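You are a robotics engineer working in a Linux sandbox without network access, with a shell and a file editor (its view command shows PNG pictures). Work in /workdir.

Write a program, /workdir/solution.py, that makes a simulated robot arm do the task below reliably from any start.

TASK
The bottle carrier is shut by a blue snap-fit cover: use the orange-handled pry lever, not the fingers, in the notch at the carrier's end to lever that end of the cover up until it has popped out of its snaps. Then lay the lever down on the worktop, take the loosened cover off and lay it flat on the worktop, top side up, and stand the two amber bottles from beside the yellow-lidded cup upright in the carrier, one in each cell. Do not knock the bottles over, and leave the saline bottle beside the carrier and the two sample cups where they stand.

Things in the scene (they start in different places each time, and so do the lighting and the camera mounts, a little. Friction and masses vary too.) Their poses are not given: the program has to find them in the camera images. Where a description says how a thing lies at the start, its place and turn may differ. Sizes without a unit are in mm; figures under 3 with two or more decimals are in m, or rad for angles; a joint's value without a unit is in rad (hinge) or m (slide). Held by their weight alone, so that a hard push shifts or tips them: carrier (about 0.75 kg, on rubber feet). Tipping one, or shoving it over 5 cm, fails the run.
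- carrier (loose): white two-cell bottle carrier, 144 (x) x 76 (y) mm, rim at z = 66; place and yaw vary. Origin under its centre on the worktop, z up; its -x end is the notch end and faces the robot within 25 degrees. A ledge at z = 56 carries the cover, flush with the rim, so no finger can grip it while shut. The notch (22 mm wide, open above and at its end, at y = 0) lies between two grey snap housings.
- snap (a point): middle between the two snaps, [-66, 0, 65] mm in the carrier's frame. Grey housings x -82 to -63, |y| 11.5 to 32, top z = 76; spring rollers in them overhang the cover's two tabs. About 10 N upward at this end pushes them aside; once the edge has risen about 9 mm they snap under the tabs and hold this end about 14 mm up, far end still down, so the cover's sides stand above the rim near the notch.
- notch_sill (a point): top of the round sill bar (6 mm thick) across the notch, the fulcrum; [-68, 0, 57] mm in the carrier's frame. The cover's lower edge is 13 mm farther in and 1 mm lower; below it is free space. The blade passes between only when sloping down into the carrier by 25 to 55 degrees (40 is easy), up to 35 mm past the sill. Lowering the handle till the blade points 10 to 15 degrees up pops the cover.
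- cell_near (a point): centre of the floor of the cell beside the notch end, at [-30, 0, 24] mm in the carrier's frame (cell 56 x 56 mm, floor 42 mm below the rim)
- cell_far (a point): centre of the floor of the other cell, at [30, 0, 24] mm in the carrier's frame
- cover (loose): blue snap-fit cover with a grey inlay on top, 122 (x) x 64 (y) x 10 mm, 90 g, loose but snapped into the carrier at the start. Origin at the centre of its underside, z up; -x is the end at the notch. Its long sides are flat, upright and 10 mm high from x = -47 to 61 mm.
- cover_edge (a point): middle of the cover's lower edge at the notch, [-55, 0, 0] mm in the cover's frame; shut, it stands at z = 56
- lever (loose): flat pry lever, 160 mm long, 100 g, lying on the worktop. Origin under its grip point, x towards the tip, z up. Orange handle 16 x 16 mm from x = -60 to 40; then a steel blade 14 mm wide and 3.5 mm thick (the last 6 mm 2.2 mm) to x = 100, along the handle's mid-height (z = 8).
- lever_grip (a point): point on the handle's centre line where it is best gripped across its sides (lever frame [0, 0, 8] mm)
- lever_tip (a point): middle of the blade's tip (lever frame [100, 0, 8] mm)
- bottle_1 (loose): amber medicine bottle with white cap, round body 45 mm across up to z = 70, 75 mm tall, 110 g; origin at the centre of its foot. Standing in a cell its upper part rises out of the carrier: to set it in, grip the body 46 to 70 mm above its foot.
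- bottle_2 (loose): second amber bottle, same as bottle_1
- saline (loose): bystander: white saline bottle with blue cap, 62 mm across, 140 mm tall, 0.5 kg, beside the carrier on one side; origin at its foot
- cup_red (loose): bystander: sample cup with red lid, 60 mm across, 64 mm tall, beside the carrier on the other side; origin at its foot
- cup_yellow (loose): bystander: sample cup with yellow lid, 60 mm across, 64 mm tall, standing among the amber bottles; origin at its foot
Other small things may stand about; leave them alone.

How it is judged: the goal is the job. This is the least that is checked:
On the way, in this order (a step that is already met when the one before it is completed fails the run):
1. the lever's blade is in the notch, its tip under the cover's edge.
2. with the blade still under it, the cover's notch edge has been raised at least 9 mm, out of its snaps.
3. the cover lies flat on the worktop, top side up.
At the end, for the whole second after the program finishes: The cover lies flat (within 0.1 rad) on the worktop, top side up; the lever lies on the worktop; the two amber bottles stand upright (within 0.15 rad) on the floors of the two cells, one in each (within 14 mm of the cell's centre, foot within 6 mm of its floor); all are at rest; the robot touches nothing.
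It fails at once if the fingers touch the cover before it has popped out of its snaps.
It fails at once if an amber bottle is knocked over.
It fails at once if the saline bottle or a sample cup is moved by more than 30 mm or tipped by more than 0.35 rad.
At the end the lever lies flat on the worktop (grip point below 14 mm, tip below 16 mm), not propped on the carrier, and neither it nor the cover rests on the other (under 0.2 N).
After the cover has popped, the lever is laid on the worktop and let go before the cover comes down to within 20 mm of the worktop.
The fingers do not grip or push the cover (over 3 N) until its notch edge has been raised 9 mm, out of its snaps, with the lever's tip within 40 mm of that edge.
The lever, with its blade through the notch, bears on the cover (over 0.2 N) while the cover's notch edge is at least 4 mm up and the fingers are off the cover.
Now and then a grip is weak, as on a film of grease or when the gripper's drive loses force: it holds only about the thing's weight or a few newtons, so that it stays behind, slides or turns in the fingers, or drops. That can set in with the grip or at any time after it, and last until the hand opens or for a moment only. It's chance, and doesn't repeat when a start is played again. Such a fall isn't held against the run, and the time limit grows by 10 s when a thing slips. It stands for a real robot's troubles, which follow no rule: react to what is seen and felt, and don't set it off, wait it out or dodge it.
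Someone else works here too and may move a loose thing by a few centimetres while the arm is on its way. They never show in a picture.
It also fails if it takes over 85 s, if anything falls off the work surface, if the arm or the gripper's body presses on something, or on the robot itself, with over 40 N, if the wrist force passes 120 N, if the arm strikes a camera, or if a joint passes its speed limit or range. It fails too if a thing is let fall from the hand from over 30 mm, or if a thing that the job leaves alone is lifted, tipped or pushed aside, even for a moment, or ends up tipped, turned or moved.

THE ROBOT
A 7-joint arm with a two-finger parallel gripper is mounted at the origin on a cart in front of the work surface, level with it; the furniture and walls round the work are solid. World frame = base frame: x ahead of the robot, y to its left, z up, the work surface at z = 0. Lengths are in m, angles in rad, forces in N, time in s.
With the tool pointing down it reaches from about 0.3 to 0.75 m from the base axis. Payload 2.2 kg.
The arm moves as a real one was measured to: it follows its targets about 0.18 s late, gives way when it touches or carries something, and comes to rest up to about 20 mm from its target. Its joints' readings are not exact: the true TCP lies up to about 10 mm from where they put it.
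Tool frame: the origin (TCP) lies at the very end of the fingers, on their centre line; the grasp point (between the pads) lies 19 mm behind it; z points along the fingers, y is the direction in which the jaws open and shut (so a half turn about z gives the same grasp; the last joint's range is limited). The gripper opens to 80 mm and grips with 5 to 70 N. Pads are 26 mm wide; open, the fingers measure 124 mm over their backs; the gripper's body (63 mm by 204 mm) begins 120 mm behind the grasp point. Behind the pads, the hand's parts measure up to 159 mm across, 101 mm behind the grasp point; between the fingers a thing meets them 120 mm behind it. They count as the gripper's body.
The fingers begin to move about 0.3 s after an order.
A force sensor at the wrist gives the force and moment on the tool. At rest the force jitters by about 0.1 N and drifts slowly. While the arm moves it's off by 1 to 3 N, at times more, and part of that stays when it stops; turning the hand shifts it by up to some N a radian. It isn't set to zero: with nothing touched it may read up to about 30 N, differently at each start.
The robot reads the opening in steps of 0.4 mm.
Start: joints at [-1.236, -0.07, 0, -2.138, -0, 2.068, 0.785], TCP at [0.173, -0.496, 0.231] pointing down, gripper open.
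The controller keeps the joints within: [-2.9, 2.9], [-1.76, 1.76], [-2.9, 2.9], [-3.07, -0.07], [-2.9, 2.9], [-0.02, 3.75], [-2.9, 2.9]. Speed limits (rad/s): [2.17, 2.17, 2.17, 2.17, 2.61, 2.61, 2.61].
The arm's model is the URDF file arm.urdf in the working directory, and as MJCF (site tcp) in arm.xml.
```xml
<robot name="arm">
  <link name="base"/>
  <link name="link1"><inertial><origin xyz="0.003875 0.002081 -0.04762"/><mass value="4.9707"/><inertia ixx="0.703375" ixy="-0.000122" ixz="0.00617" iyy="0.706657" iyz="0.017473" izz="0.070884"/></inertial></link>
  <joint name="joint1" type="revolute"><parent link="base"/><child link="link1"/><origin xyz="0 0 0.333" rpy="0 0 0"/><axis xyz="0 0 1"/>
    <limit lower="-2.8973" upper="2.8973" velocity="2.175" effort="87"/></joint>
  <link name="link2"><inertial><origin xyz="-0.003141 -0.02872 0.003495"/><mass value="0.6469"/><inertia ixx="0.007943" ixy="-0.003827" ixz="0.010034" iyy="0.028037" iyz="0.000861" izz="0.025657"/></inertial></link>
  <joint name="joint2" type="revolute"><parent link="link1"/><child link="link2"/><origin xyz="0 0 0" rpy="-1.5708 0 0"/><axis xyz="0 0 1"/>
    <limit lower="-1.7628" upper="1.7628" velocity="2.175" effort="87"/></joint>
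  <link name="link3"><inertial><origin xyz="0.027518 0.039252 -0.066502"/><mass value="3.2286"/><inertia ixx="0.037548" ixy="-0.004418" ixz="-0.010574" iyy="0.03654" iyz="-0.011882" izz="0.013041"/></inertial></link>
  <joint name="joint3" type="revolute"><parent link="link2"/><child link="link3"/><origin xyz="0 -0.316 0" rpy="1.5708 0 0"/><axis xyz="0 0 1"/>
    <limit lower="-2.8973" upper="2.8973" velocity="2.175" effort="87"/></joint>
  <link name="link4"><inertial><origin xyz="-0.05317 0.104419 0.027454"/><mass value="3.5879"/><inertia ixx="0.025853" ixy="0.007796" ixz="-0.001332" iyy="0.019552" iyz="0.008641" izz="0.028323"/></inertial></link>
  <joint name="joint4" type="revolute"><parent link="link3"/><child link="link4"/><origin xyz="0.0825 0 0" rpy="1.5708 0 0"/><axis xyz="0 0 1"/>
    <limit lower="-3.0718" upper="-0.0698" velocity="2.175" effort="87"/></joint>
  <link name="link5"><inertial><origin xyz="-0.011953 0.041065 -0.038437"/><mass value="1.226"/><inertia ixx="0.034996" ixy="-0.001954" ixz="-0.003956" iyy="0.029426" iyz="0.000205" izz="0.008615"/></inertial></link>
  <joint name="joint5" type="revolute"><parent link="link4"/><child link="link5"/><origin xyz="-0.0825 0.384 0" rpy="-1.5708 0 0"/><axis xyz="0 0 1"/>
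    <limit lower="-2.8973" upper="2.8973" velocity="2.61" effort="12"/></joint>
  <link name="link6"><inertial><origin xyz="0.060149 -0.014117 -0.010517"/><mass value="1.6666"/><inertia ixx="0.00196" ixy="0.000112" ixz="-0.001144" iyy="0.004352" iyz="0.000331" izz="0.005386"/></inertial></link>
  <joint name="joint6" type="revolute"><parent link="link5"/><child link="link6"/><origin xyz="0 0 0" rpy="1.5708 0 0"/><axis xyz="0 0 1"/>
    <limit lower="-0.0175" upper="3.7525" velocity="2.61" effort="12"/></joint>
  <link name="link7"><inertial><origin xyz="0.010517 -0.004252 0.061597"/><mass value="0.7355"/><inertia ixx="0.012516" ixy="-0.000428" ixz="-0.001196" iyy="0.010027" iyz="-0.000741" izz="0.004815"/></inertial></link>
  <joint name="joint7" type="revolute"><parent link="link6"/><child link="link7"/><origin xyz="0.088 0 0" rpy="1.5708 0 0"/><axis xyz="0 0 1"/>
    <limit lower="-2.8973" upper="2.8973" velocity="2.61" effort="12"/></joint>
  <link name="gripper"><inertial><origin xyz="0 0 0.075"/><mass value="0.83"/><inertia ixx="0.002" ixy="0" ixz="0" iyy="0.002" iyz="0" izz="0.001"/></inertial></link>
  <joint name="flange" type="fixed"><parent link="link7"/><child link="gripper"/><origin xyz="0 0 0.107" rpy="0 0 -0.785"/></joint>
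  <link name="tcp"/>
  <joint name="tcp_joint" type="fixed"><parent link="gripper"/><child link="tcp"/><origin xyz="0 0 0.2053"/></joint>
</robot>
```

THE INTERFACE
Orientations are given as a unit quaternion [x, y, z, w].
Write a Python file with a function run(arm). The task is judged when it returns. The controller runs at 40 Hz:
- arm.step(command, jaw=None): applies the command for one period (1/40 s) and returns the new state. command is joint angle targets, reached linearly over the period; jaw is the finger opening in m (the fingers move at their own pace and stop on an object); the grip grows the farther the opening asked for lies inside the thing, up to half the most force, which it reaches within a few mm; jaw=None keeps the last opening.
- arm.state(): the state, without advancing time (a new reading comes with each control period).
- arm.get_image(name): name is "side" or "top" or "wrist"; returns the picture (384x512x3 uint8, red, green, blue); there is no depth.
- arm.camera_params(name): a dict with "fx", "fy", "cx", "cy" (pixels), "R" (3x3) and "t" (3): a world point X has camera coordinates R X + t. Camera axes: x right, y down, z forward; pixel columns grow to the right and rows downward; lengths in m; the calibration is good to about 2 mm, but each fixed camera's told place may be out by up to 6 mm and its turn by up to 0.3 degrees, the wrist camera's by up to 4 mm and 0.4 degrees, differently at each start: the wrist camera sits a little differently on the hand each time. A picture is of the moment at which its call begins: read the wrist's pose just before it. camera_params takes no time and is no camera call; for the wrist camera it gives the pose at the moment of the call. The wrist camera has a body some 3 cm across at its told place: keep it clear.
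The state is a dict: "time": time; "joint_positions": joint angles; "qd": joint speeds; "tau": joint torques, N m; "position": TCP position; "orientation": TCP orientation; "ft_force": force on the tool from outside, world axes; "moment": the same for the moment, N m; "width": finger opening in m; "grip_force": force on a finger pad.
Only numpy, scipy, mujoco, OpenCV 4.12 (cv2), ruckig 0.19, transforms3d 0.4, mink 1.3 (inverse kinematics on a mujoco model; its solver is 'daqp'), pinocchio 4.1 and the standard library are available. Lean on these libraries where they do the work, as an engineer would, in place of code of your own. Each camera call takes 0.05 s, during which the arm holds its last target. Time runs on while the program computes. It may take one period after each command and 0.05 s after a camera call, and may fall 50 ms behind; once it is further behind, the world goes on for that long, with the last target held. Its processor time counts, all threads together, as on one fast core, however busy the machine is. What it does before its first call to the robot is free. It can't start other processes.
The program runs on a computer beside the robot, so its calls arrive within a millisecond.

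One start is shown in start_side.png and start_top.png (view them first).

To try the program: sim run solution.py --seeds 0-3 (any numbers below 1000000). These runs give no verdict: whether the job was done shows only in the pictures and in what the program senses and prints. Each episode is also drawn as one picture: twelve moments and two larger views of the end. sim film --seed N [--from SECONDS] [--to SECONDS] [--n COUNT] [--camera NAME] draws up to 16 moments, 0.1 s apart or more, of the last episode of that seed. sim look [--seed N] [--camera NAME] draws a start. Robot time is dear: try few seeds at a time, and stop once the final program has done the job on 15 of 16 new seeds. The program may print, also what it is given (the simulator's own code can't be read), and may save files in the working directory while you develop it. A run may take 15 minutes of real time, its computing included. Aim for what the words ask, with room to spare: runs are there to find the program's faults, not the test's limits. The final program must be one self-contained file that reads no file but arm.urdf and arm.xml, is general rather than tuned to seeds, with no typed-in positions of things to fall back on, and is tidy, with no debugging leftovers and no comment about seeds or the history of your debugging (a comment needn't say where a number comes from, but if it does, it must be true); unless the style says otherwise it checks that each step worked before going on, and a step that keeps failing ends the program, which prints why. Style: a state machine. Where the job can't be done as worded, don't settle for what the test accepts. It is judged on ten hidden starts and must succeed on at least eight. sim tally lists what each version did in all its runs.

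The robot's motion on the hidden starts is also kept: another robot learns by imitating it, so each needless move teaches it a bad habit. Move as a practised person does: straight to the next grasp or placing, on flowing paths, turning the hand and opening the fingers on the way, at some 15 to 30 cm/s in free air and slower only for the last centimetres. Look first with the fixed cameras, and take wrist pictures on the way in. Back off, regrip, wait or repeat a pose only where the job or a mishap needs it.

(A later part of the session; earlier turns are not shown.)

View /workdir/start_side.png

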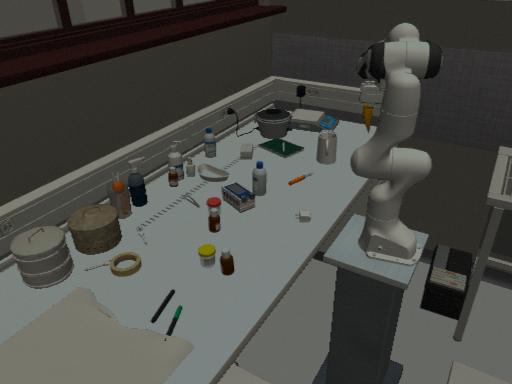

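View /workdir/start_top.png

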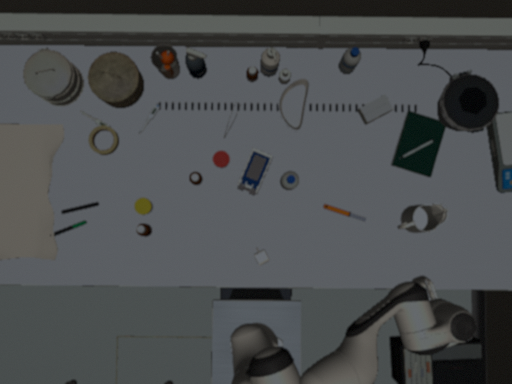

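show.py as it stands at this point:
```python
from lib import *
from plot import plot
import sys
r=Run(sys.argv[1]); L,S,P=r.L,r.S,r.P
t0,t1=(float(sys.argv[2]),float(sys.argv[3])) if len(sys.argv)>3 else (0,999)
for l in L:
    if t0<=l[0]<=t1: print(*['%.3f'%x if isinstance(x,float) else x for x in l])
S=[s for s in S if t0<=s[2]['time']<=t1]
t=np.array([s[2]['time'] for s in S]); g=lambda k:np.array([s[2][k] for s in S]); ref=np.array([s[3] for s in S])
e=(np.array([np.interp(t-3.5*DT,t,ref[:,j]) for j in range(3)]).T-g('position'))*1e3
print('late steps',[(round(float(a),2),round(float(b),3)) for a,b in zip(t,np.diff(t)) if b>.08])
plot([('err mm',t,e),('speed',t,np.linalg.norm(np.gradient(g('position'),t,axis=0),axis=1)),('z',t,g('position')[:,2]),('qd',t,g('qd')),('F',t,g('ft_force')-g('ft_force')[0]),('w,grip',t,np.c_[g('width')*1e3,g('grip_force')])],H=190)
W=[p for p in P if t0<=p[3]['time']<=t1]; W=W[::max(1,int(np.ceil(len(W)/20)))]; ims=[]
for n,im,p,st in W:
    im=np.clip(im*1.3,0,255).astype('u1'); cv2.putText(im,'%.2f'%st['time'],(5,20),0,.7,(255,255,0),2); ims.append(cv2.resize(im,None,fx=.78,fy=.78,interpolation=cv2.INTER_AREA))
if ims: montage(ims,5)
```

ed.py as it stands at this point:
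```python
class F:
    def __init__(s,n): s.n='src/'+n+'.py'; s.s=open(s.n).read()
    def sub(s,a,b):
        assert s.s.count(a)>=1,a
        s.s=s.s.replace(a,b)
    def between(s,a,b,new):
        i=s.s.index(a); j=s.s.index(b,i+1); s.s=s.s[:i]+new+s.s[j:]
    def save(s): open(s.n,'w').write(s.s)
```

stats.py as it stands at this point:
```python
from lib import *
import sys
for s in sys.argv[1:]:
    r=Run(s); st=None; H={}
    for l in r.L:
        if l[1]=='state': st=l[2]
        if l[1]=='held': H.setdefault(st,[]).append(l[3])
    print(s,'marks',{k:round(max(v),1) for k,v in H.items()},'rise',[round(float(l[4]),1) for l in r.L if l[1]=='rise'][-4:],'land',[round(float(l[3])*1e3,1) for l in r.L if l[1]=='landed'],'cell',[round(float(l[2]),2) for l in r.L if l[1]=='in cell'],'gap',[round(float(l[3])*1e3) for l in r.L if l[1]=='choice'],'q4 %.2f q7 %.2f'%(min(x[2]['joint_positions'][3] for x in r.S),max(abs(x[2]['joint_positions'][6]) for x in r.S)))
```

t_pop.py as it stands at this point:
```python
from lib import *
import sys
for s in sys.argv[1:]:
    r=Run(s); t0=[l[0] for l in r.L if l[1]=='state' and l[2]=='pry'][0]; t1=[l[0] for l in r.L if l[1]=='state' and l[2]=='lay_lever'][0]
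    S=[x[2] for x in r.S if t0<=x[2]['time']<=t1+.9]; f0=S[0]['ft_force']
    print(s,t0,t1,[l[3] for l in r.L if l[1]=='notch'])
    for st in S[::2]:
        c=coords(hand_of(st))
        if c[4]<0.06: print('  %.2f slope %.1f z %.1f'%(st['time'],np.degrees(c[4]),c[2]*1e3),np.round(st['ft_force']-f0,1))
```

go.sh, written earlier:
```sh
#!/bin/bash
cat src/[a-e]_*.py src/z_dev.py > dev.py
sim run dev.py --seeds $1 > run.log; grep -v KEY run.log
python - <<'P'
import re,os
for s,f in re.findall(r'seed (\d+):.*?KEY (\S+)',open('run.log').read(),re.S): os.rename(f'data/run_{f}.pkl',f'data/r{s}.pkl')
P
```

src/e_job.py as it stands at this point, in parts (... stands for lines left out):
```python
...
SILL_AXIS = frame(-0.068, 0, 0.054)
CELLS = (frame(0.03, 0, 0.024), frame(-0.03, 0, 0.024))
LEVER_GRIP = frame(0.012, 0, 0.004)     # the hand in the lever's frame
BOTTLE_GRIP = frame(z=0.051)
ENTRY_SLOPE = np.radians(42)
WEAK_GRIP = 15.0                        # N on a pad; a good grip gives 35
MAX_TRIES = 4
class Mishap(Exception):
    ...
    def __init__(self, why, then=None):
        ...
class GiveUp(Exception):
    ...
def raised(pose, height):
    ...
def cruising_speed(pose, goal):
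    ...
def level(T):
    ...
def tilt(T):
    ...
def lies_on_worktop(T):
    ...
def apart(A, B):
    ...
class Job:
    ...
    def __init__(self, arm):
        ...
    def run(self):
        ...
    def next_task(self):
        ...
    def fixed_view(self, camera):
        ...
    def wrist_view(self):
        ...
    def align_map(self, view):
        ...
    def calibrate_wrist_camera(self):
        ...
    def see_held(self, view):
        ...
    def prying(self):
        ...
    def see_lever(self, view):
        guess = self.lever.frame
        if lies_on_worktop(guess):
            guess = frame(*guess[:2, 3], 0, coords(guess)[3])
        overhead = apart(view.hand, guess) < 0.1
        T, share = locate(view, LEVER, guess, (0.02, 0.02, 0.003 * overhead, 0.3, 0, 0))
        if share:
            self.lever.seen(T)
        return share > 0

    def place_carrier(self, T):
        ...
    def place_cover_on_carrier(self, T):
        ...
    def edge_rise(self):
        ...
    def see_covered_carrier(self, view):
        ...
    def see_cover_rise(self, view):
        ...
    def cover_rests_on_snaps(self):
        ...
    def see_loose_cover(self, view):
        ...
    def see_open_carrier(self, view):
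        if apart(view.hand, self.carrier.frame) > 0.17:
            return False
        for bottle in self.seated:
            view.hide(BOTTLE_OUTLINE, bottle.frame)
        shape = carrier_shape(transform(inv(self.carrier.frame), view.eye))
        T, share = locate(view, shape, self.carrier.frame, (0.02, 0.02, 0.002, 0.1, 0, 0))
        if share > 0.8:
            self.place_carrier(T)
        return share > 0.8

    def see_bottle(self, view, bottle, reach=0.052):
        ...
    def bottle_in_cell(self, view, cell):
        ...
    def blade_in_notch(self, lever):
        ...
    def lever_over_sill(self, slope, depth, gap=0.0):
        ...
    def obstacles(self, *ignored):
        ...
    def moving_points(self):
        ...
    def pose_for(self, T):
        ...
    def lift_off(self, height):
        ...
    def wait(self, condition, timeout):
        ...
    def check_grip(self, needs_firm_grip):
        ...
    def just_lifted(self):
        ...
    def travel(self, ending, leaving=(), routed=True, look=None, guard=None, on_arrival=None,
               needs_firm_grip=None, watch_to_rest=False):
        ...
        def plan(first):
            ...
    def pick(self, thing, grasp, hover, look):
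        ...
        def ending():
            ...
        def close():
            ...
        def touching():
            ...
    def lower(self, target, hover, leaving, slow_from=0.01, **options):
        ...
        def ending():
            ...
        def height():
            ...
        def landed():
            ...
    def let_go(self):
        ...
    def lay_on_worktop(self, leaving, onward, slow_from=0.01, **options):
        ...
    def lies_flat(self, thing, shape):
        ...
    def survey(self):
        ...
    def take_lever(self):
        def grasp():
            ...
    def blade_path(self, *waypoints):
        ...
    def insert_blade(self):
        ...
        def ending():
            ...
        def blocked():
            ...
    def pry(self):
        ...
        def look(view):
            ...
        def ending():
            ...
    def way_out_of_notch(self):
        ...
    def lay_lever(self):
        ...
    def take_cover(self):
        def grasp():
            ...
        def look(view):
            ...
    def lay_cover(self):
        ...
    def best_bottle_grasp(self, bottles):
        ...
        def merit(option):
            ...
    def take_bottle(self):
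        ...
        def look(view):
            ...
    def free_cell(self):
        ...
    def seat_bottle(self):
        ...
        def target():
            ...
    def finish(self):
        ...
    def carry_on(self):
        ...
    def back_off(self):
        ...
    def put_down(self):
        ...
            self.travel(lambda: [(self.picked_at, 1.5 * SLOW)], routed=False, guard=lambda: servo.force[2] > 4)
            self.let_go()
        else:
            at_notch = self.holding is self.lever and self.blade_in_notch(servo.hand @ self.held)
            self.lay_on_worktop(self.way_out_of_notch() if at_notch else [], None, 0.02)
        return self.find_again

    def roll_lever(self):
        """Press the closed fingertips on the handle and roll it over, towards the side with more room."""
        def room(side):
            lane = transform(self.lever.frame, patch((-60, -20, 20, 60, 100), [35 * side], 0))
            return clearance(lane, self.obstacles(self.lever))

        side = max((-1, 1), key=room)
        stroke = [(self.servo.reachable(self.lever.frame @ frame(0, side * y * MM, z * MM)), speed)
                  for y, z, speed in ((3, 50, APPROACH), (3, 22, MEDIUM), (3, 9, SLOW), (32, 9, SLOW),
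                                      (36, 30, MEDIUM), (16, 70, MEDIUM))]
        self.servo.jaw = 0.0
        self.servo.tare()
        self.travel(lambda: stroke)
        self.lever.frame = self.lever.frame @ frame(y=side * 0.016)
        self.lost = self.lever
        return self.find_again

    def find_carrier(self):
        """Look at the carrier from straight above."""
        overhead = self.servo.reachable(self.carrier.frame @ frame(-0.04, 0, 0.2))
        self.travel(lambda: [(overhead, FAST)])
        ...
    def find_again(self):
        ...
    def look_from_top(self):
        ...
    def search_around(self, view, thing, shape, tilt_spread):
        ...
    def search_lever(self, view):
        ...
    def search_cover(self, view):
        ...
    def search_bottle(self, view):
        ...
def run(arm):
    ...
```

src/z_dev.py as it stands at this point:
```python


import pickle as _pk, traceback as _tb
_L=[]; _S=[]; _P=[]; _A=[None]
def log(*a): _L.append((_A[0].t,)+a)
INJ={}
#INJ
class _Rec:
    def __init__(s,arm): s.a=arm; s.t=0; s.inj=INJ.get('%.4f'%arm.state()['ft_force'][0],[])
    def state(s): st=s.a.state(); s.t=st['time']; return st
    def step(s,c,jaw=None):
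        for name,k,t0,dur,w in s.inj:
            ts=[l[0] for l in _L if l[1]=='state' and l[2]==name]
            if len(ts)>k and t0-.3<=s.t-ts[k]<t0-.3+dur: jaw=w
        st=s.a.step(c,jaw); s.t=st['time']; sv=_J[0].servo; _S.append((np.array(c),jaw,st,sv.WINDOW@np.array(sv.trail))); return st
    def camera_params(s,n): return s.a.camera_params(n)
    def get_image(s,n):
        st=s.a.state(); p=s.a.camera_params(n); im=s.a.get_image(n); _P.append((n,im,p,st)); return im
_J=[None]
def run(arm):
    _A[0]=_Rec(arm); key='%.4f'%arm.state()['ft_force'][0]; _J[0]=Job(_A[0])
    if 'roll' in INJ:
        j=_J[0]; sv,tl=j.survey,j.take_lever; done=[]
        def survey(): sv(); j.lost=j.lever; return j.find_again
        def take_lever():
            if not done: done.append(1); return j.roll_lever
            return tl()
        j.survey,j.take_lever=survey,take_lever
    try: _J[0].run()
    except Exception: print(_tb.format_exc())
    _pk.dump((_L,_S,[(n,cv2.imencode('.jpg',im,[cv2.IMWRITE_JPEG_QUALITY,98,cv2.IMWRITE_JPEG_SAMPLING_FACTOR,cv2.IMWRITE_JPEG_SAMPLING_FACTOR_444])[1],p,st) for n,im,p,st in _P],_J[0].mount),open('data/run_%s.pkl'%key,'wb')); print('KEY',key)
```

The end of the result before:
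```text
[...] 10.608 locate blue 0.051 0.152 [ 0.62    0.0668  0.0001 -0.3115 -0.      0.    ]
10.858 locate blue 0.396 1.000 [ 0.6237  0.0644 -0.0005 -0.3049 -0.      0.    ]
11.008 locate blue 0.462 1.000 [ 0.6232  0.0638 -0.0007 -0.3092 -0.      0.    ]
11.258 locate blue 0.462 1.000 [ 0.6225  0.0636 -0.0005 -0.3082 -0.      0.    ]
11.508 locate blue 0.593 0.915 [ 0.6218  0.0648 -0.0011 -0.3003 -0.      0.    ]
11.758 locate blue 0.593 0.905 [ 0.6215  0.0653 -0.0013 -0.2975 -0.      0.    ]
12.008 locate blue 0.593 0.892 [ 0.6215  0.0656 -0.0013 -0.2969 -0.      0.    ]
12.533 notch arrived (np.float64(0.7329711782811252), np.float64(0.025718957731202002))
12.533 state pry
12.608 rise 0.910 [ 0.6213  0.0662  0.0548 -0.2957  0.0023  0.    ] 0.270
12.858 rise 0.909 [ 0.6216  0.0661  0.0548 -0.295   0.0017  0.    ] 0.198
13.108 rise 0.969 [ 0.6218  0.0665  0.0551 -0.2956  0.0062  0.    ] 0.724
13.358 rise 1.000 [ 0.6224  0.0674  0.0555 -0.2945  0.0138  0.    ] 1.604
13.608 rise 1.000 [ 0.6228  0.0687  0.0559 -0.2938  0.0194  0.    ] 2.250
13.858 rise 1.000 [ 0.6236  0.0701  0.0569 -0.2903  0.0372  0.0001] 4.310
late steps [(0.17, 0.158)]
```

```bash
cd /workdir && sim film --seed 104 --from 3.8 --to 6.0 --n 16 --camera wrist; python show.py 104 3 7 >/dev/null
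```

```text
picture: /workdir/pics/part_3_104.png
```

View /workdir/pics/part_3_104.png

View /workdir/pics/p.png

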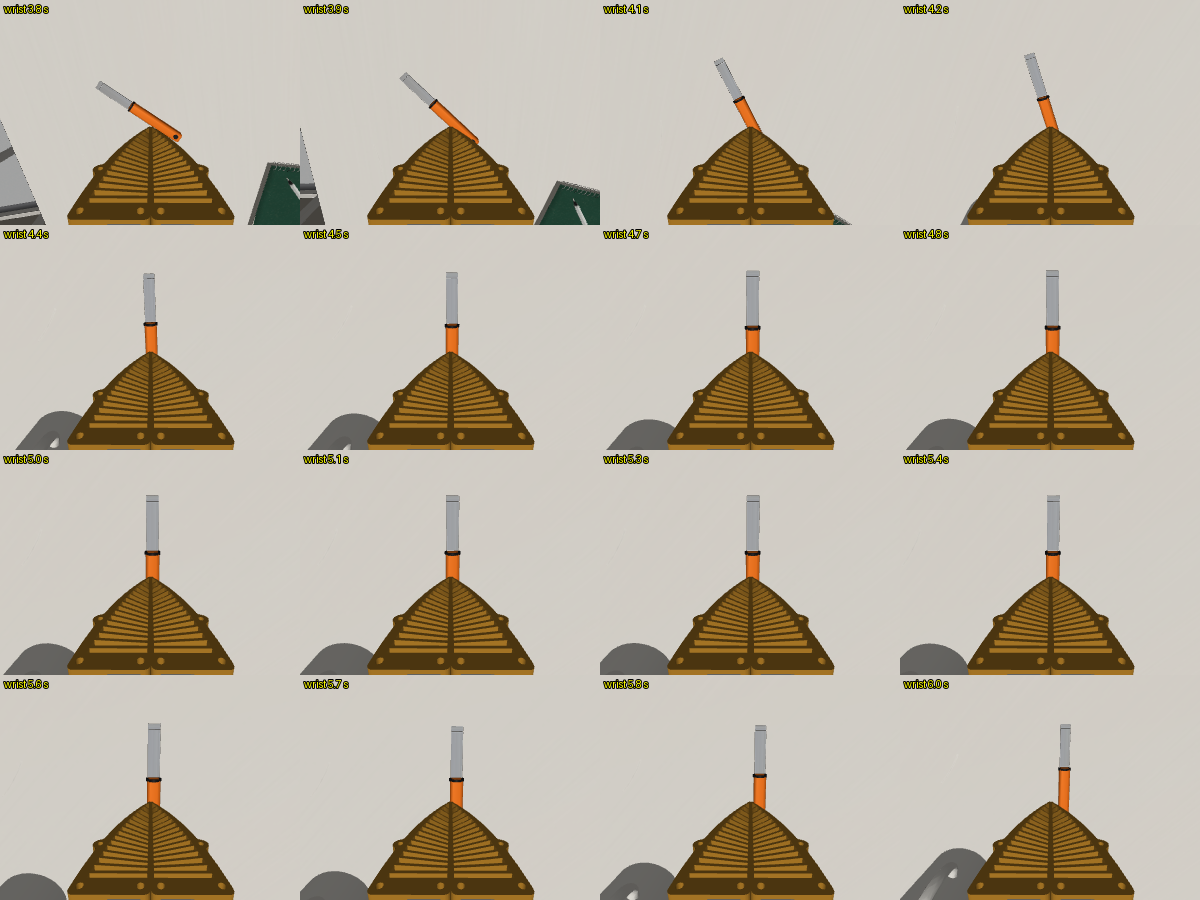

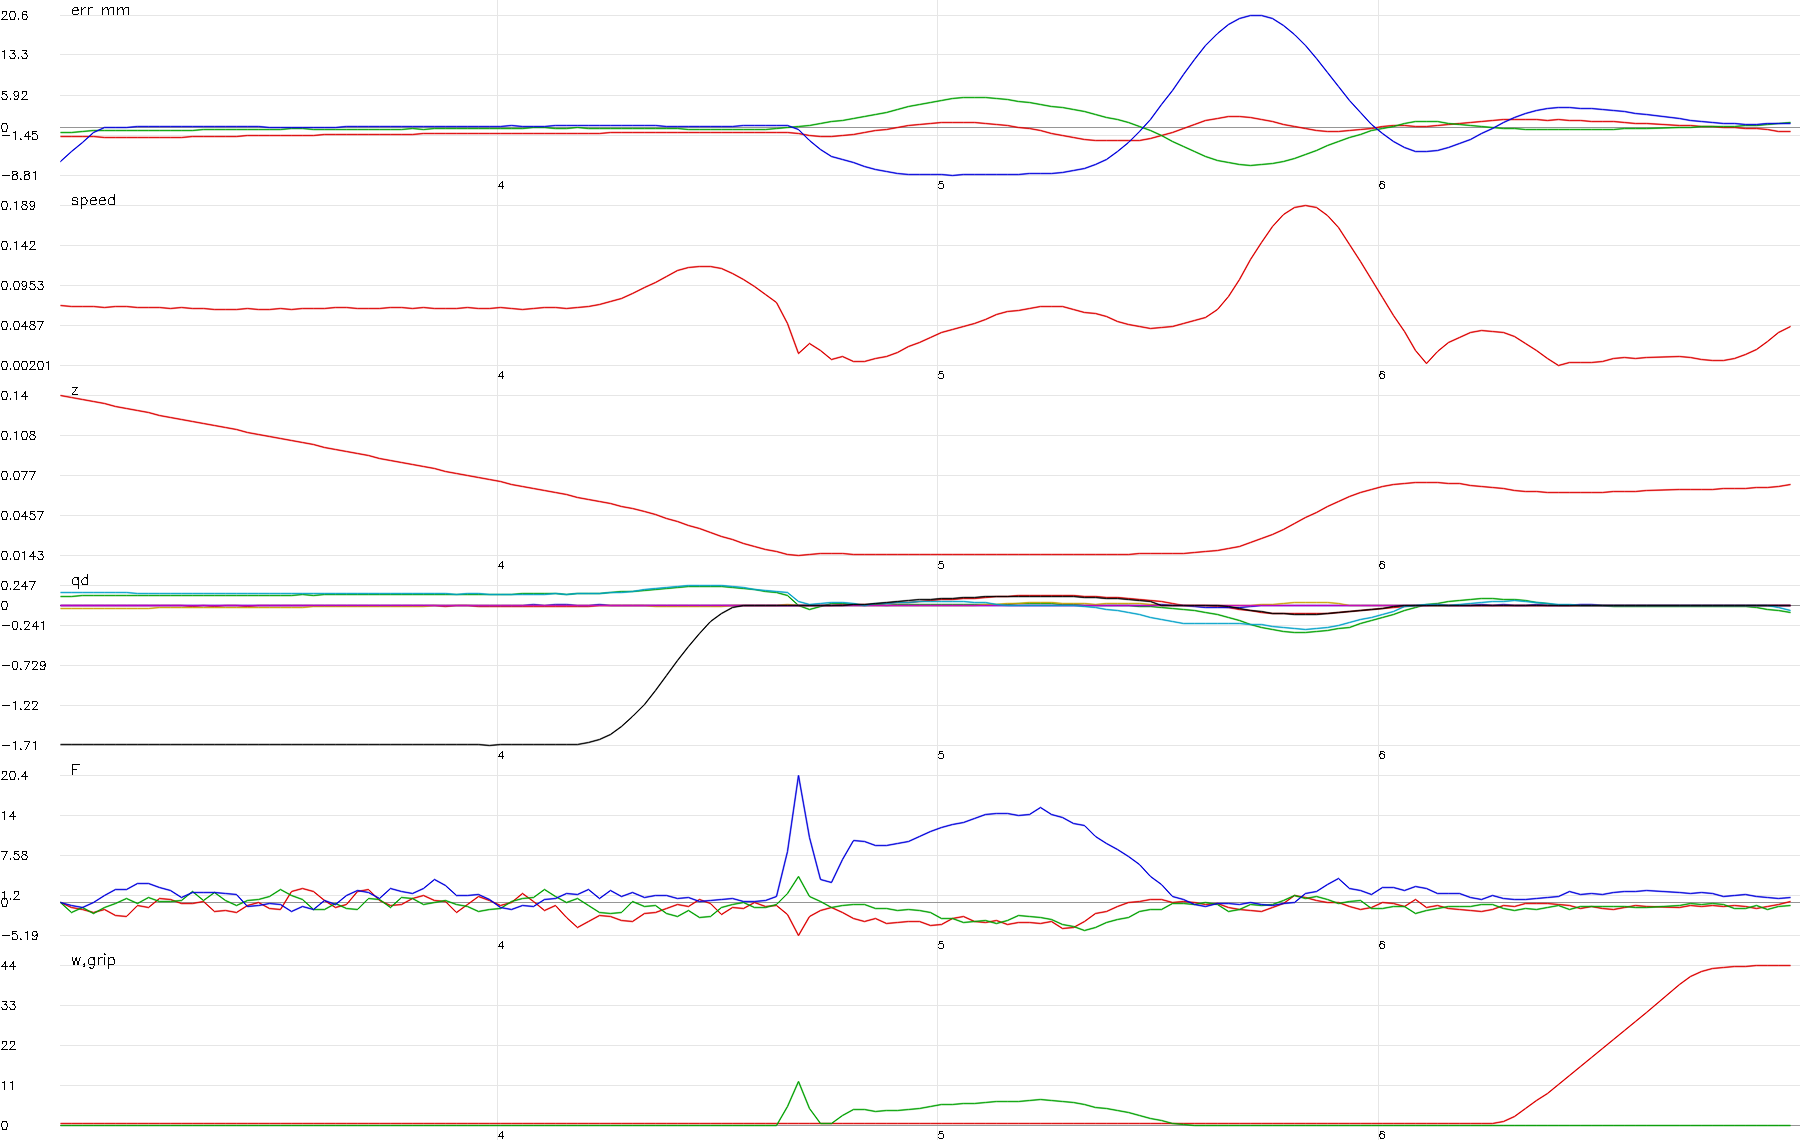

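```bash
cd /workdir && python - <<'E'
from ed import F
f=F('e_job')
f.between("    def roll_lever(self):","        self.lever.frame = self.lever.frame @ frame(y=",'''    def roll_lever(self):
        """Press the closed fingertips on the handle's edge and roll it over, to the side with more room."""
        def room(side):
            lane = transform(self.lever.frame, patch((-60, -20, 20, 60, 100), [35 * side], 0))
            return clearance(lane, self.obstacles(self.lever))

        def stroke():
            return [(self.servo.reachable(self.lever.frame @ frame(0, side * y * MM, z * MM)), speed)
                    for y, z, speed in ((7, 50, APPROACH), (7, 28, MEDIUM), (7, 11, 0.035), (32, 9, SLOW),
                                        (36, 30, MEDIUM), (16, 70, MEDIUM))]

        side = max((-1, 1), key=room)
        self.servo.jaw = 0.0
        self.servo.tare()
        self.travel(stroke, look=lambda view: len(self.servo.path) > 3 and self.see_lever(view))
''')
f.sub("        T, share = locate(view, LEVER, guess, (0.02, 0.02, 0.003 * overhead, 0.3, 0, 0))","        shape = LEVER_ON_EDGE if self.lever_on_edge else LEVER\n        T, share = locate(view, shape, guess, (0.02, 0.02, 0.003 * overhead, 0.3, 0, 0))")
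f.save()
E
INJ="'roll':1" ./go.sh 104,106; python show.py 104 0 14 | grep -v "held\|blue"
```

```text
seed 104: ran (41.39 s, 0.39 s of it while the program computed)
  peaks (forces smoothed over 0.04 s; joint_speed as a share of its limit): {'wrist_N': 6.88, 'joint_speed': 0.76}
  printed:
    6.8 s, take_lever: the lever lies with its blade on edge
    9.7 s, take_lever: the lever lies with its blade on edge
    Done after 40.0 s.
seed 106: ran (38.08 s, 0.3 s of it while the program computed)
  peaks (forces smoothed over 0.04 s; joint_speed as a share of its limit): {'wrist_N': 7.5, 'joint_speed': 0.78}
  printed:
    5.9 s, take_lever: the lever lies with its blade on edge
    Done after 36.7 s.
seed 104 drawn, picture: /workdir/pics/film_111_104.png
seed 106 drawn, picture: /workdir/pics/film_111_106.png
2 run
0.000 state survey
0.225 state find_again
1.950 locate orange 1.000 1.000 [ 0.4431 -0.3708 -0.0031  2.3541 -0.      0.    ]
1.950 state take_lever
1.950 state roll_lever
2.275 locate orange 1.000 1.000 [ 0.4431 -0.3708 -0.002   2.3541 -0.      0.    ]
2.525 locate orange 1.000 1.000 [ 0.4434 -0.3707 -0.0019  2.3521 -0.      0.    ]
2.775 locate orange 0.903 1.000 [ 0.4436 -0.3705 -0.002   2.3489 -0.      0.    ]
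3.025 locate orange 0.958 1.000 [ 0.4439 -0.3699 -0.0014  2.3419 -0.      0.    ]
3.275 locate orange 0.974 1.000 [ 0.4443 -0.3696 -0.0013  2.3398 -0.      0.    ]
3.525 locate orange 0.931 1.000 [ 0.4446 -0.3691 -0.0012  2.337  -0.      0.    ]
3.775 locate orange 0.897 1.000 [ 0.4452 -0.368  -0.0008  2.3452 -0.      0.    ]
3.925 locate orange 0.543 1.000 [ 0.4454 -0.3675 -0.0006  2.3463 -0.      0.    ]
4.075 locate orange 0.500 1.000 [ 0.4453 -0.3673 -0.0006  2.345  -0.      0.    ]
4.225 locate orange 0.465 1.000 [ 0.4456 -0.3668 -0.0006  2.3494 -0.      0.    ]
4.475 locate orange 0.417 1.000 [ 0.4461 -0.3661 -0.001   2.3556 -0.      0.    ]
4.725 locate orange 0.361 1.000 [ 0.4464 -0.3656 -0.0011  2.3576 -0.      0.    ]
6.075 state find_again
6.775 locate orange 0.909 0.471 [ 0.4546 -0.357   0.0003  2.3103 -0.      0.    ]
6.775 locate orange 0.909 0.471 [ 0.4547 -0.3572 -0.0003  2.3105  0.0058  0.    ]
6.775 locate orange 0.769 0.314 [ 0.4511 -0.3524  0.0219  2.3075 -0.0587  0.    ]
6.775 locate orange 0.417 0.300 [ 0.4262 -0.3307  0.011   2.3585 -0.2793  0.    ]
6.775 locate orange 0.916 1.000 [ 0.4536 -0.3579  0.0004  2.3572 -0.      0.    ]
6.775 state take_lever
6.775 state roll_lever
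7.108 locate orange 1.000 1.000 [ 0.4537 -0.3579  0.0001  2.3591 -0.      0.    ]
7.358 locate orange 0.916 1.000 [ 0.4539 -0.3573  0.0003  2.3582 -0.      0.    ]
7.608 locate orange 0.335 1.000 [ 0.4543 -0.3568  0.0001  2.3588 -0.      0.    ]
8.983 state find_again
9.683 locate orange 0.985 0.686 [ 0.4711 -0.3443 -0.0003  2.3507 -0.      0.    ]
9.683 locate orange 0.985 0.686 [ 0.4711 -0.3444 -0.0004  2.3506  0.0047  0.    ]
9.683 locate orange 0.984 0.686 [ 0.4712 -0.3444 -0.0004  2.3502  0.0046 -0.    ]
9.683 locate orange 0.961 0.629 [ 0.469  -0.3425  0.0065  2.3526 -0.0499  0.    ]
9.683 locate orange 0.984 1.000 [ 0.471  -0.3443  0.      2.3528 -0.      0.    ]
9.683 state take_lever
9.683 state roll_lever
10.017 locate orange 0.997 0.986 [ 0.4708 -0.3442  0.0004  2.3543 -0.      0.    ]
10.267 locate orange 0.914 1.000 [ 0.4712 -0.344   0.0004  2.3532 -0.      0.    ]
10.517 locate orange 0.361 1.000 [ 0.4716 -0.3433  0.0001  2.352  -0.      0.    ]
11.917 state find_again
12.617 locate orange 0.998 1.000 [ 0.4839 -0.3327 -0.0003  2.3509 -0.      0.    ]
12.617 state take_lever
12.942 locate orange 1.000 1.000 [ 0.4839 -0.3328  0.0001  2.35   -0.      0.    ]
13.192 locate orange 0.994 1.000 [ 0.4833 -0.3334 -0.0003  2.3467 -0.      0.    ]
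13.442 locate orange 0.987 1.000 [ 0.4834 -0.3333 -0.0002  2.3514 -0.      0.    ]
13.692 locate orange 0.997 1.000 [ 0.4845 -0.3318 -0.      2.3532 -0.      0.    ]
late steps [(0.17, 0.15), (6.72, 0.158), (9.63, 0.183)]
```

```bash
cd /workdir && python - <<'E'
from ed import F
f=F('z_dev')
f.sub("    try: _J[0].run()","""    if 'move' in INJ:
        j=_J[0]; rng=np.random.default_rng(int(abs(float(key))*1e4))
        def wrapst(name,who):
            o=getattr(j,name)
            def st():
                for group in who():
                    a=rng.uniform(0,6.28); p=group[0].frame[:3,3]; D=frame(p[0]+.035*np.cos(a),p[1]+.035*np.sin(a),0,rng.uniform(-.15,.15))@frame(-p[0],-p[1])
                    for t in group: t.frame=D@t.frame
                return o()
            st.__name__=name; setattr(j,name,st)
        wrapst('insert_blade',lambda:[[j.carrier,j.cover]]); wrapst('take_cover',lambda:[[j.carrier,j.cover]])
        wrapst('take_bottle',lambda:[[[b for b in j.bottles if b not in j.seated][0]]]); wrapst('seat_bottle',lambda:[[j.carrier,*j.seated]])
    try: _J[0].run()""")
f.save()
E
INJ="'move':1" ./go.sh 107-109; python stats.py 107 108 109; sim tally | tail -6
```

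```text
seed 107: ran (33.37 s, 0.2 s of it while the program computed)
  peaks (forces smoothed over 0.04 s; joint_speed as a share of its limit): {'wrist_N': 12.14, 'joint_speed': 0.57}
  printed:
    27.8 s, seat_bottle: the bottle did not go into its cell
    Done after 32.0 s.
seed 108: ran (30.32 s, 0.17 s of it while the program computed)
  peaks (forces smoothed over 0.04 s; joint_speed as a share of its limit): {'wrist_N': 7.36, 'joint_speed': 0.46}; upsets: ['lever was moved 27 mm at 1.1 s']
  printed:
    Done after 28.9 s.
seed 109: ran (32.9 s, 0.2 s of it while the program computed)
  peaks (forces smoothed over 0.04 s; joint_speed as a share of its limit): {'wrist_N': 8.41, 'joint_speed': 0.61}
  printed:
    5.7 s, insert_blade: cannot see the notch
    Done after 31.5 s.
seed 107 drawn, picture: /workdir/pics/film_114_107.png
seed 108 drawn, picture: /workdir/pics/film_114_108.png
seed 109 drawn, picture: /workdir/pics/film_114_109.png
3 run
107 marks {'insert_blade': 0.7, 'pry': 0.8, 'lay_lever': 0.2, 'lay_cover': 0.4} rise [10.3, 11.0, 11.3, 11.2] land [-2.0, -1.0, -0.8, 22.4, -0.2] cell [0.83, 0.89] gap [24, 21, 19, 25] q4 -2.75 q7 1.23
108 marks {'insert_blade': 0.7, 'pry': 0.9, 'lay_lever': 0.9, 'lay_cover': 0.2} rise [4.5, 6.8, 9.4, 12.8] land [-0.9, -0.5, 2.0, -0.2] cell [0.91, 0.91] gap [25, 25, 10, 23] q4 -2.93 q7 1.81
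109 marks {'insert_blade': 0.8, 'find_carrier': 0.8, 'pry': 5.6, 'lay_lever': 5.6, 'lay_cover': 0.3} rise [4.2, 6.8, 9.1, 13.4] land [-3.0, 0.1, 6.8, -0.4] cell [0.91, 0.88] gap [22, 25, 22, 24] q4 -2.69 q7 1.85
version 12, dev.py: 4 runs, on seeds 100-103; peak wrist force 12 N, highest fall 66 mm, largest shift of a thing to be left alone 0 mm
version 13, dev.py: 4 runs, on seeds 100-103; peak wrist force 9 N, highest fall 65 mm, largest shift of a thing to be left alone 0 mm
version 14, dev.py: 2 runs, on seeds 104-105; peak wrist force 14 N, highest fall 1 mm, largest shift of a thing to be left alone 0 mm
version 15, dev.py: 2 runs, on seeds 104,106; peak wrist force 8 N, highest fall 1 mm, largest shift of a thing to be left alone 0 mm
version 16, dev.py: 3 runs, on seeds 107-109; peak wrist force 12 N, highest fall 1 mm, largest shift of a thing to be left alone 0 mm
The program as it stands hasn't run.
```

```bash
cd /workdir && python show.py 109 5 13 | grep -v blue; python t_pop.py 107 109|head -70; python show.py 107 6 10.5 | grep rise;  python show.py 107 24.5 31 
```

View /workdir/pics/m.png

```text
5.058 held False 0.816 [-0.0123 -0.0002 -0.0044  0.0002  0.0005 -0.0002]
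5.208 held False 0.818 [-0.0123 -0.0002 -0.0044  0.0002  0.0005 -0.0002]
5.358 held False 0.819 [-0.0123 -0.0002 -0.0044  0.0002  0.0005 -0.0002]
5.508 held False 0.817 [-0.0123 -0.0002 -0.0044  0.0002  0.0005 -0.0002]
5.658 held False 0.816 [-0.0123 -0.0002 -0.0044  0.0002  0.0005 -0.0002]
5.658 state find_carrier
5.733 held False 0.822 [-0.0123 -0.0002 -0.0044  0.0002  0.0005 -0.0002]
5.983 held False 0.813 [-0.0123 -0.0002 -0.0044  0.0002  0.0005 -0.0002]
6.233 held False 0.385 [-0.0123 -0.0002 -0.0044  0.0002  0.0005 -0.0002]
6.483 held False 0.151 [-0.0123 -0.0002 -0.0044  0.0002  0.0005 -0.0002]
6.933 held False 0.155 [-0.0123 -0.0002 -0.0044  0.0002  0.0005 -0.0002]
6.933 state insert_blade
7.008 held False 0.204 [-0.0123 -0.0002 -0.0044  0.0002  0.0005 -0.0002]
7.258 held False 0.088 [-0.0123 -0.0002 -0.0044  0.0002  0.0005 -0.0002]
7.508 held False 0.721 [-0.0123 -0.0002 -0.0044  0.0002  0.0005 -0.0002]
7.758 held False 0.215 [-0.0123 -0.0002 -0.0044  0.0002  0.0005 -0.0002]
7.908 held False 0.352 [-0.0123 -0.0002 -0.0044  0.0002  0.0005 -0.0002]
8.158 held False 0.779 [-0.0123 -0.0002 -0.0044  0.0002  0.0005 -0.0002]
8.408 held False 0.742 [-0.0123 -0.0002 -0.0044  0.0002  0.0005 -0.0002]
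8.658 held False 0.752 [-0.0123 -0.0002 -0.0044  0.0002  0.0005 -0.0002]
8.908 held False 0.754 [-0.0123 -0.0002 -0.0044  0.0002  0.0005 -0.0002]
9.358 notch arrived (np.float64(0.7302892986703334), np.float64(0.02575085969289649))
9.358 state pry
9.433 held False 0.770 [-0.0123 -0.0002 -0.0044  0.0002  0.0005 -0.0002]
9.433 rise 0.905 [ 0.5889  0.1093  0.0546 -0.1349  0.0049 -0.    ] 0.567
9.683 held False 0.757 [-0.0123 -0.0002 -0.0044  0.0002  0.0005 -0.0002]
9.683 rise 0.906 [ 0.5888  0.1094  0.0545 -0.1339  0.0042  0.    ] 0.490
9.933 held False 0.819 [-0.0123 -0.0002 -0.0044  0.0002  0.0005 -0.0002]
9.933 rise 0.984 [ 0.5901  0.1098  0.0545 -0.1361  0.0044 -0.    ] 0.509
10.183 held False 0.327 [-0.0123 -0.0002 -0.0044  0.0002  0.0005 -0.0002]
10.183 rise 1.000 [ 0.5905  0.1107  0.0549 -0.1381  0.0099 -0.    ] 1.145
10.433 held False 0.268 [-0.0123 -0.0002 -0.0044  0.0002  0.0005 -0.0002]
10.433 rise 1.000 [ 0.5908  0.1118  0.0551 -0.1324  0.0141  0.    ] 1.637
10.683 held True 5.552 [-0.0123 -0.0002 -0.0044  0.0002  0.0005 -0.0002]
10.683 rise 1.000 [ 0.591   0.1137  0.0565 -0.1339  0.0363  0.    ] 4.210
10.933 held True 5.552 [-0.0123 -0.0002 -0.0044  0.0002  0.0005 -0.0002]
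10.933 rise 1.000 [ 0.5907  0.1156  0.0578 -0.1338  0.0585  0.    ] 6.780
11.183 held True 2.962 [-0.0123 -0.0002 -0.0044  0.0002  0.0005 -0.0002]
11.183 rise 1.000 [ 0.5906  0.1171  0.0591 -0.1347  0.0789 -0.    ] 9.146
11.433 held True 5.521 [-0.0123 -0.0002 -0.0044  0.0002  0.0005 -0.0002]
11.433 rise 1.000 [ 0.5904  0.1184  0.0614 -0.1323  0.1159  0.0002] 13.411
11.433 state lay_lever
11.508 held True 4.977 [-0.0123 -0.0002 -0.0044  0.0002  0.0005 -0.0002]
11.758 held True 5.552 [-0.0123 -0.0002 -0.0044  0.0002  0.0005 -0.0002]
12.008 held True 3.978 [-0.0111 -0.0001 -0.0093 -0.002  -0.0624  0.0002]
12.258 held True 5.535 [-0.011  -0.0003 -0.0092  0.0013 -0.063  -0.0005]
12.508 held True 5.549 [-0.011  -0.0003 -0.0092  0.0009 -0.0629 -0.0004]
12.758 held True 3.955 [-0.011  -0.0003 -0.0091  0.0011 -0.064  -0.0004]
late steps []
107 6.0333 8.8333 [(np.float64(0.7297871706503049), np.float64(0.026880185211661814))]
  7.63 slope 2.2 z 55.4 [-0.3  0.3  0.4]
  7.68 slope 1.1 z 54.1 [ 0.6  0.6 -0. ]
  7.73 slope 0.1 z 53.3 [ 1.1 -0.4 -0. ]
  7.78 slope -0.7 z 52.6 [ 1.1 -1.  -0.3]
  7.88 slope -2.2 z 50.8 [ 0.8 -0.8  0.4]
  7.93 slope -3.0 z 49.9 [ 0.9 -0.5  0.6]
  7.98 slope -3.7 z 49.2 [-0.  -0.8  0.8]
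  8.03 slope -4.5 z 48.4 [ 0.2 -1.1  0.3]
  8.13 slope -6.1 z 46.7 [-0.1 -0.3  0.4]
  8.18 slope -6.9 z 45.7 [-0.2 -1.7  0. ]
  8.23 slope -7.6 z 44.8 [-0.2 -1.2  0.3]
  8.28 slope -8.4 z 44.1 [-0.9 -0.5  0.6]
  8.38 slope -10.1 z 42.9 [-0.2 -1.2  0.5]
  8.43 slope -10.9 z 42.1 [-0.1 -0.9  1.2]
  8.48 slope -11.6 z 41.4 [ 0.1 -1.1  1.3]
  8.53 slope -12.3 z 40.7 [-0.3 -0.7  0.1]
  8.63 slope -13.5 z 39.9 [-0.5  0.2  0.4]
  8.68 slope -13.9 z 39.7 [-0.5 -0.8  1.2]
  8.78 slope -14.0 z 39.3 [-0.8 -0.4  0.4]
  8.93 slope -14.0 z 39.3 [-0.5 -0.3  0.7]
  8.98 slope -14.0 z 39.3 [-0.6 -0.6  0.8]
  9.03 slope -14.0 z 39.3 [-0.7 -0.7  0.8]
  9.08 slope -13.9 z 39.4 [-1.  -0.7  0.5]
  9.18 slope -12.5 z 40.6 [-1.9 -0.2  0. ]
  9.23 slope -11.4 z 42.0 [-0.6  0.6  0.1]
  9.28 slope -10.0 z 43.9 [-1.7  0.5 -0.5]
  9.33 slope -8.0 z 45.7 [-0.3  1.3  0.1]
  9.43 slope -3.8 z 50.3 [ 1.  -0.2  1.5]
  9.48 slope -2.0 z 52.7 [1.8 0.3 1.5]
  9.53 slope -0.9 z 55.1 [1.8 0.9 0.6]
  9.58 slope -0.4 z 57.0 [ 0.8 -0.5 -1. ]
  9.68 slope -0.2 z 59.6 [ 0.8 -0.5  1.9]
  9.73 slope -0.1 z 60.3 [-0.6 -0.8  1.1]
109 9.3583 11.4333 [(np.float64(0.7302892986703334), np.float64(0.02575085969289649))]
  10.96 slope 2.1 z 55.5 [-0.9  1.1  1.1]
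  11.01 slope 1.0 z 53.9 [-0.2  1.2  0. ]
  11.06 slope 0.1 z 52.6 [-0.5  1.1  0.7]
  11.11 slope -0.7 z 51.6 [-0.1  1.2  0.2]
  11.21 slope -2.2 z 50.1 [-0.2  0.   1. ]
  11.26 slope -3.0 z 49.1 [-0.4  0.3  0.8]
  11.31 slope -3.7 z 48.2 [-0.1  0.   0.5]
  11.36 slope -4.5 z 47.3 [-0.4  0.2 -0.2]
  11.46 slope -6.1 z 45.6 [ 0.4 -0.4  0.9]
  11.56 slope -7.5 z 45.1 [-2.   0.9 -1.1]
  11.61 slope -7.8 z 46.8 [ 1.7 -1.   0.7]
  11.66 slope -7.6 z 47.5 [-0.2  1.4 -0.5]
  11.71 slope -7.0 z 47.6 [-1.7 -0.3  0.1]
  11.81 slope -4.5 z 47.9 [-0.5 -0.5 -1.5]
  11.86 slope -3.2 z 48.8 [0.1 1.2 0. ]
  11.91 slope -1.9 z 50.1 [ 1.2  0.5 -0.2]
  11.96 slope -1.0 z 51.6 [ 0.4  0.3 -0.1]
  12.06 slope 0.0 z 55.2 [-1.1  0.1 -0.4]
  12.11 slope 0.2 z 57.1 [-0.9 -1.5 -0.7]
  12.16 slope 0.1 z 58.6 [-0.5 -0.7  0.4]
  12.21 slope 0.2 z 59.3 [ 0.1 -0.3  0.9]
  12.31 slope 0.7 z 56.6 [-1.7  0.8  1.3]
6.108 rise 0.953 [ 0.5955 -0.0503  0.0559  0.1912 -0.0004  0.    ] -0.046
6.358 rise 0.953 [ 0.5954 -0.0503  0.0559  0.1913  0.0006 -0.    ] 0.066
6.608 rise 0.984 [ 0.5961 -0.0498  0.0557  0.1965 -0.0028  0.    ] -0.321
6.858 rise 1.000 [ 0.5961 -0.0485  0.0556  0.1972 -0.0052  0.    ] -0.598
7.108 rise 1.000 [ 0.5966 -0.0469  0.0557  0.1964 -0.0038  0.    ] -0.437
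7.358 rise 1.000 [ 0.5966 -0.0451  0.0563  0.1964  0.0061  0.    ] 0.705
7.608 rise 1.000 [ 0.5964 -0.0432  0.057   0.1973  0.0189  0.    ] 2.195
7.858 rise 1.000 [ 0.5964 -0.0419  0.0578  0.1992  0.0308  0.    ] 3.577
8.108 rise 1.000 [ 0.5965 -0.041   0.0588  0.1993  0.0472  0.0001] 5.479
8.358 rise 1.000 [ 0.5965 -0.04    0.0613  0.1976  0.0887 -0.    ] 10.274
8.608 rise 1.000 [ 0.5967 -0.0392  0.0616  0.2015  0.0947  0.0003] 10.964
8.758 rise 1.000 [ 0.5967 -0.0391  0.0618  0.201   0.0978  0.0003] 11.323
8.833 rise 1.000 [ 0.5967 -0.0392  0.0617  0.1976  0.0963 -0.0001] 11.157
24.758 grip arrived 0.040 33.215 [-0.0003 -0.0003 -0.0515 -0.1869 -0.0008  0.0002]
24.758 state seat_bottle
26.583 locate dark 0.534 0.857 [ 0.5984 -0.0479 -0.0013  0.193  -0.      0.    ]
26.733 locate dark 0.534 1.000 [ 0.5979 -0.0482 -0.001   0.1906 -0.      0.    ]
26.983 locate dark 0.326 0.857 [ 0.6156 -0.0457 -0.001   0.1896 -0.      0.    ]
27.233 locate dark 0.301 1.000 [ 0.5969 -0.049  -0.0001  0.1917 -0.      0.    ]
27.483 locate dark 0.317 1.000 [ 0.5967 -0.0478  0.0002  0.1917 -0.      0.    ]
27.733 locate dark 0.396 1.000 [ 0.5968 -0.0467 -0.0007  0.1923 -0.      0.    ]
27.783 landed stopped 0.022 [-2.577   0.2737  7.7165]
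27.783 state back_off
28.408 state seat_bottle
28.483 locate dark 0.184 0.667 [ 0.5952 -0.0412 -0.0009  0.1948 -0.      0.    ]
28.733 locate dark 0.183 0.792 [ 0.5957 -0.0419 -0.0003  0.1899 -0.      0.    ]
28.883 locate dark 0.197 0.825 [ 0.6012 -0.0479 -0.0005  0.1875 -0.      0.    ]
29.033 locate dark 0.287 0.917 [ 0.5965 -0.0493 -0.0005  0.1899 -0.      0.    ]
29.183 locate dark 0.329 1.000 [ 0.5965 -0.0492  0.0004  0.1904 -0.      0.    ]
29.433 locate dark 0.307 0.972 [ 0.5965 -0.0493  0.0011  0.1906 -0.      0.    ]
29.683 locate dark 0.325 1.000 [ 0.5967 -0.049   0.0015  0.1896 -0.      0.    ]
29.933 locate dark 0.362 1.000 [ 0.5965 -0.0473  0.0003  0.1924 -0.      0.    ]
30.183 locate dark 0.445 1.000 [ 0.5963 -0.0462 -0.0012  0.1939 -0.      0.    ]
30.433 locate dark 0.538 1.000 [ 0.596  -0.0458 -0.0016  0.1943 -0.      0.    ]
30.683 locate dark 0.513 1.000 [ 0.596  -0.0455 -0.0018  0.1953 -0.      0.    ]
30.683 landed stopped -0.000 [-0.1422 -0.1406  2.9695]
late steps []
```

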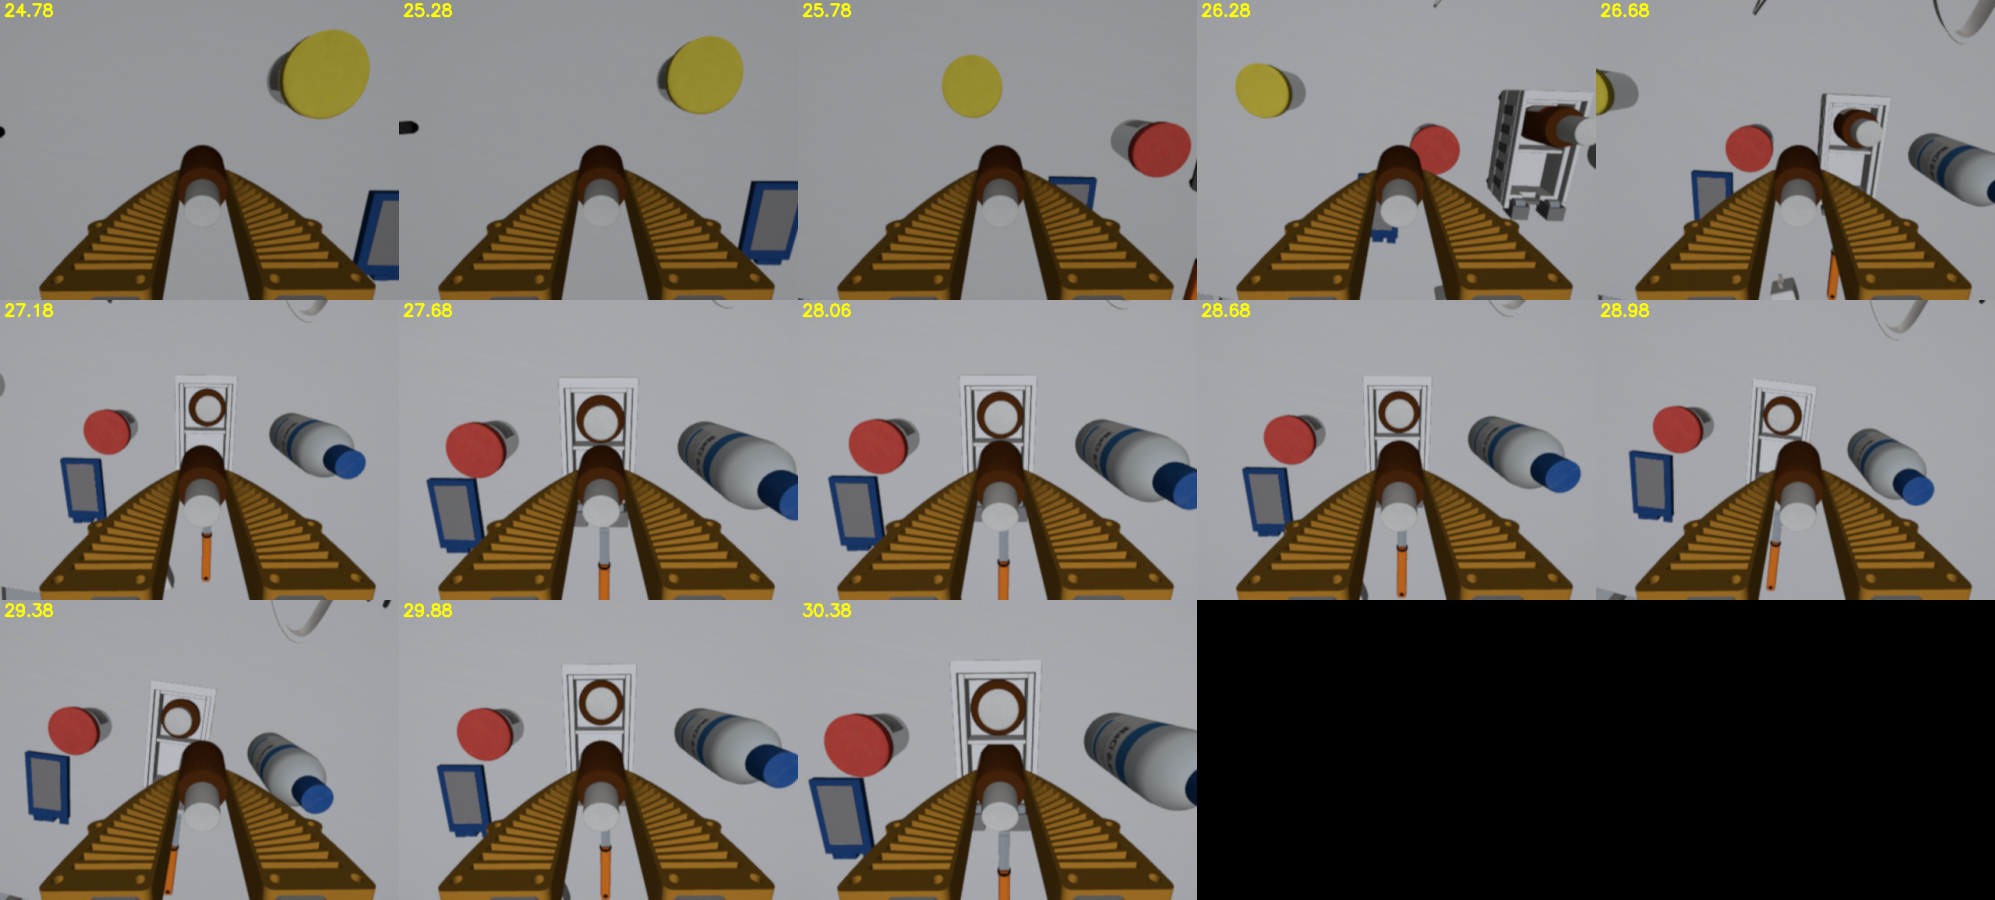

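```bash
cd /workdir && python - <<'E'
from ed import F
f=F('e_job')
f.sub('''        if share > 0.8:
            self.place_carrier(T)
        return share > 0.8
''','''        found = share > (0.8 if apart(T, self.carrier.frame) < 0.01 else 0.92)
        if found:
            self.place_carrier(T)
        return found
''')
f.save()
f=F('z_dev')
f.sub("['ft_force'][0],[])","['ft_force'][0],INJ.get('all',[]))")
f.sub("<t0-.3+dur: jaw=w","<t0-.3+dur and jaw<w: jaw=w")
f.save()
E
INJ="'all':[('insert_blade',0,1.0,2.5,.0153),('lay_cover',0,.9,2,.0632),('seat_bottle',0,1.0,2.5,.042)]" ./go.sh 110,111;  sim tally | tail -2
```

```text
seed 110: ran (38.48 s, 0.23 s of it while the program computed)
  peaks (forces smoothed over 0.04 s; joint_speed as a share of its limit): {'wrist_N': 8.69, 'joint_speed': 0.76}
  printed:
    4.8 s, insert_blade: the grip on the lever is weak
    24.7 s, seat_bottle: the grip on the bottle is weak
    Done after 37.0 s.
seed 111: ran (39.23 s, 0.21 s of it while the program computed)
  peaks (forces smoothed over 0.04 s; joint_speed as a share of its limit): {'wrist_N': 8.46, 'joint_speed': 0.76}
  printed:
    4.5 s, insert_blade: the grip on the lever is weak
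    23.3 s, seat_bottle: the grip on the bottle is weak
    Done after 37.8 s.
seed 110 drawn, picture: /workdir/pics/film_116_110.png
seed 111 drawn, picture: /workdir/pics/film_116_111.png
2 run
version 17, dev.py: 2 runs, on seeds 110-111; peak wrist force 9 N, highest fall 1 mm, largest shift of a thing to be left alone 0 mm
The program as it stands hasn't run.
```

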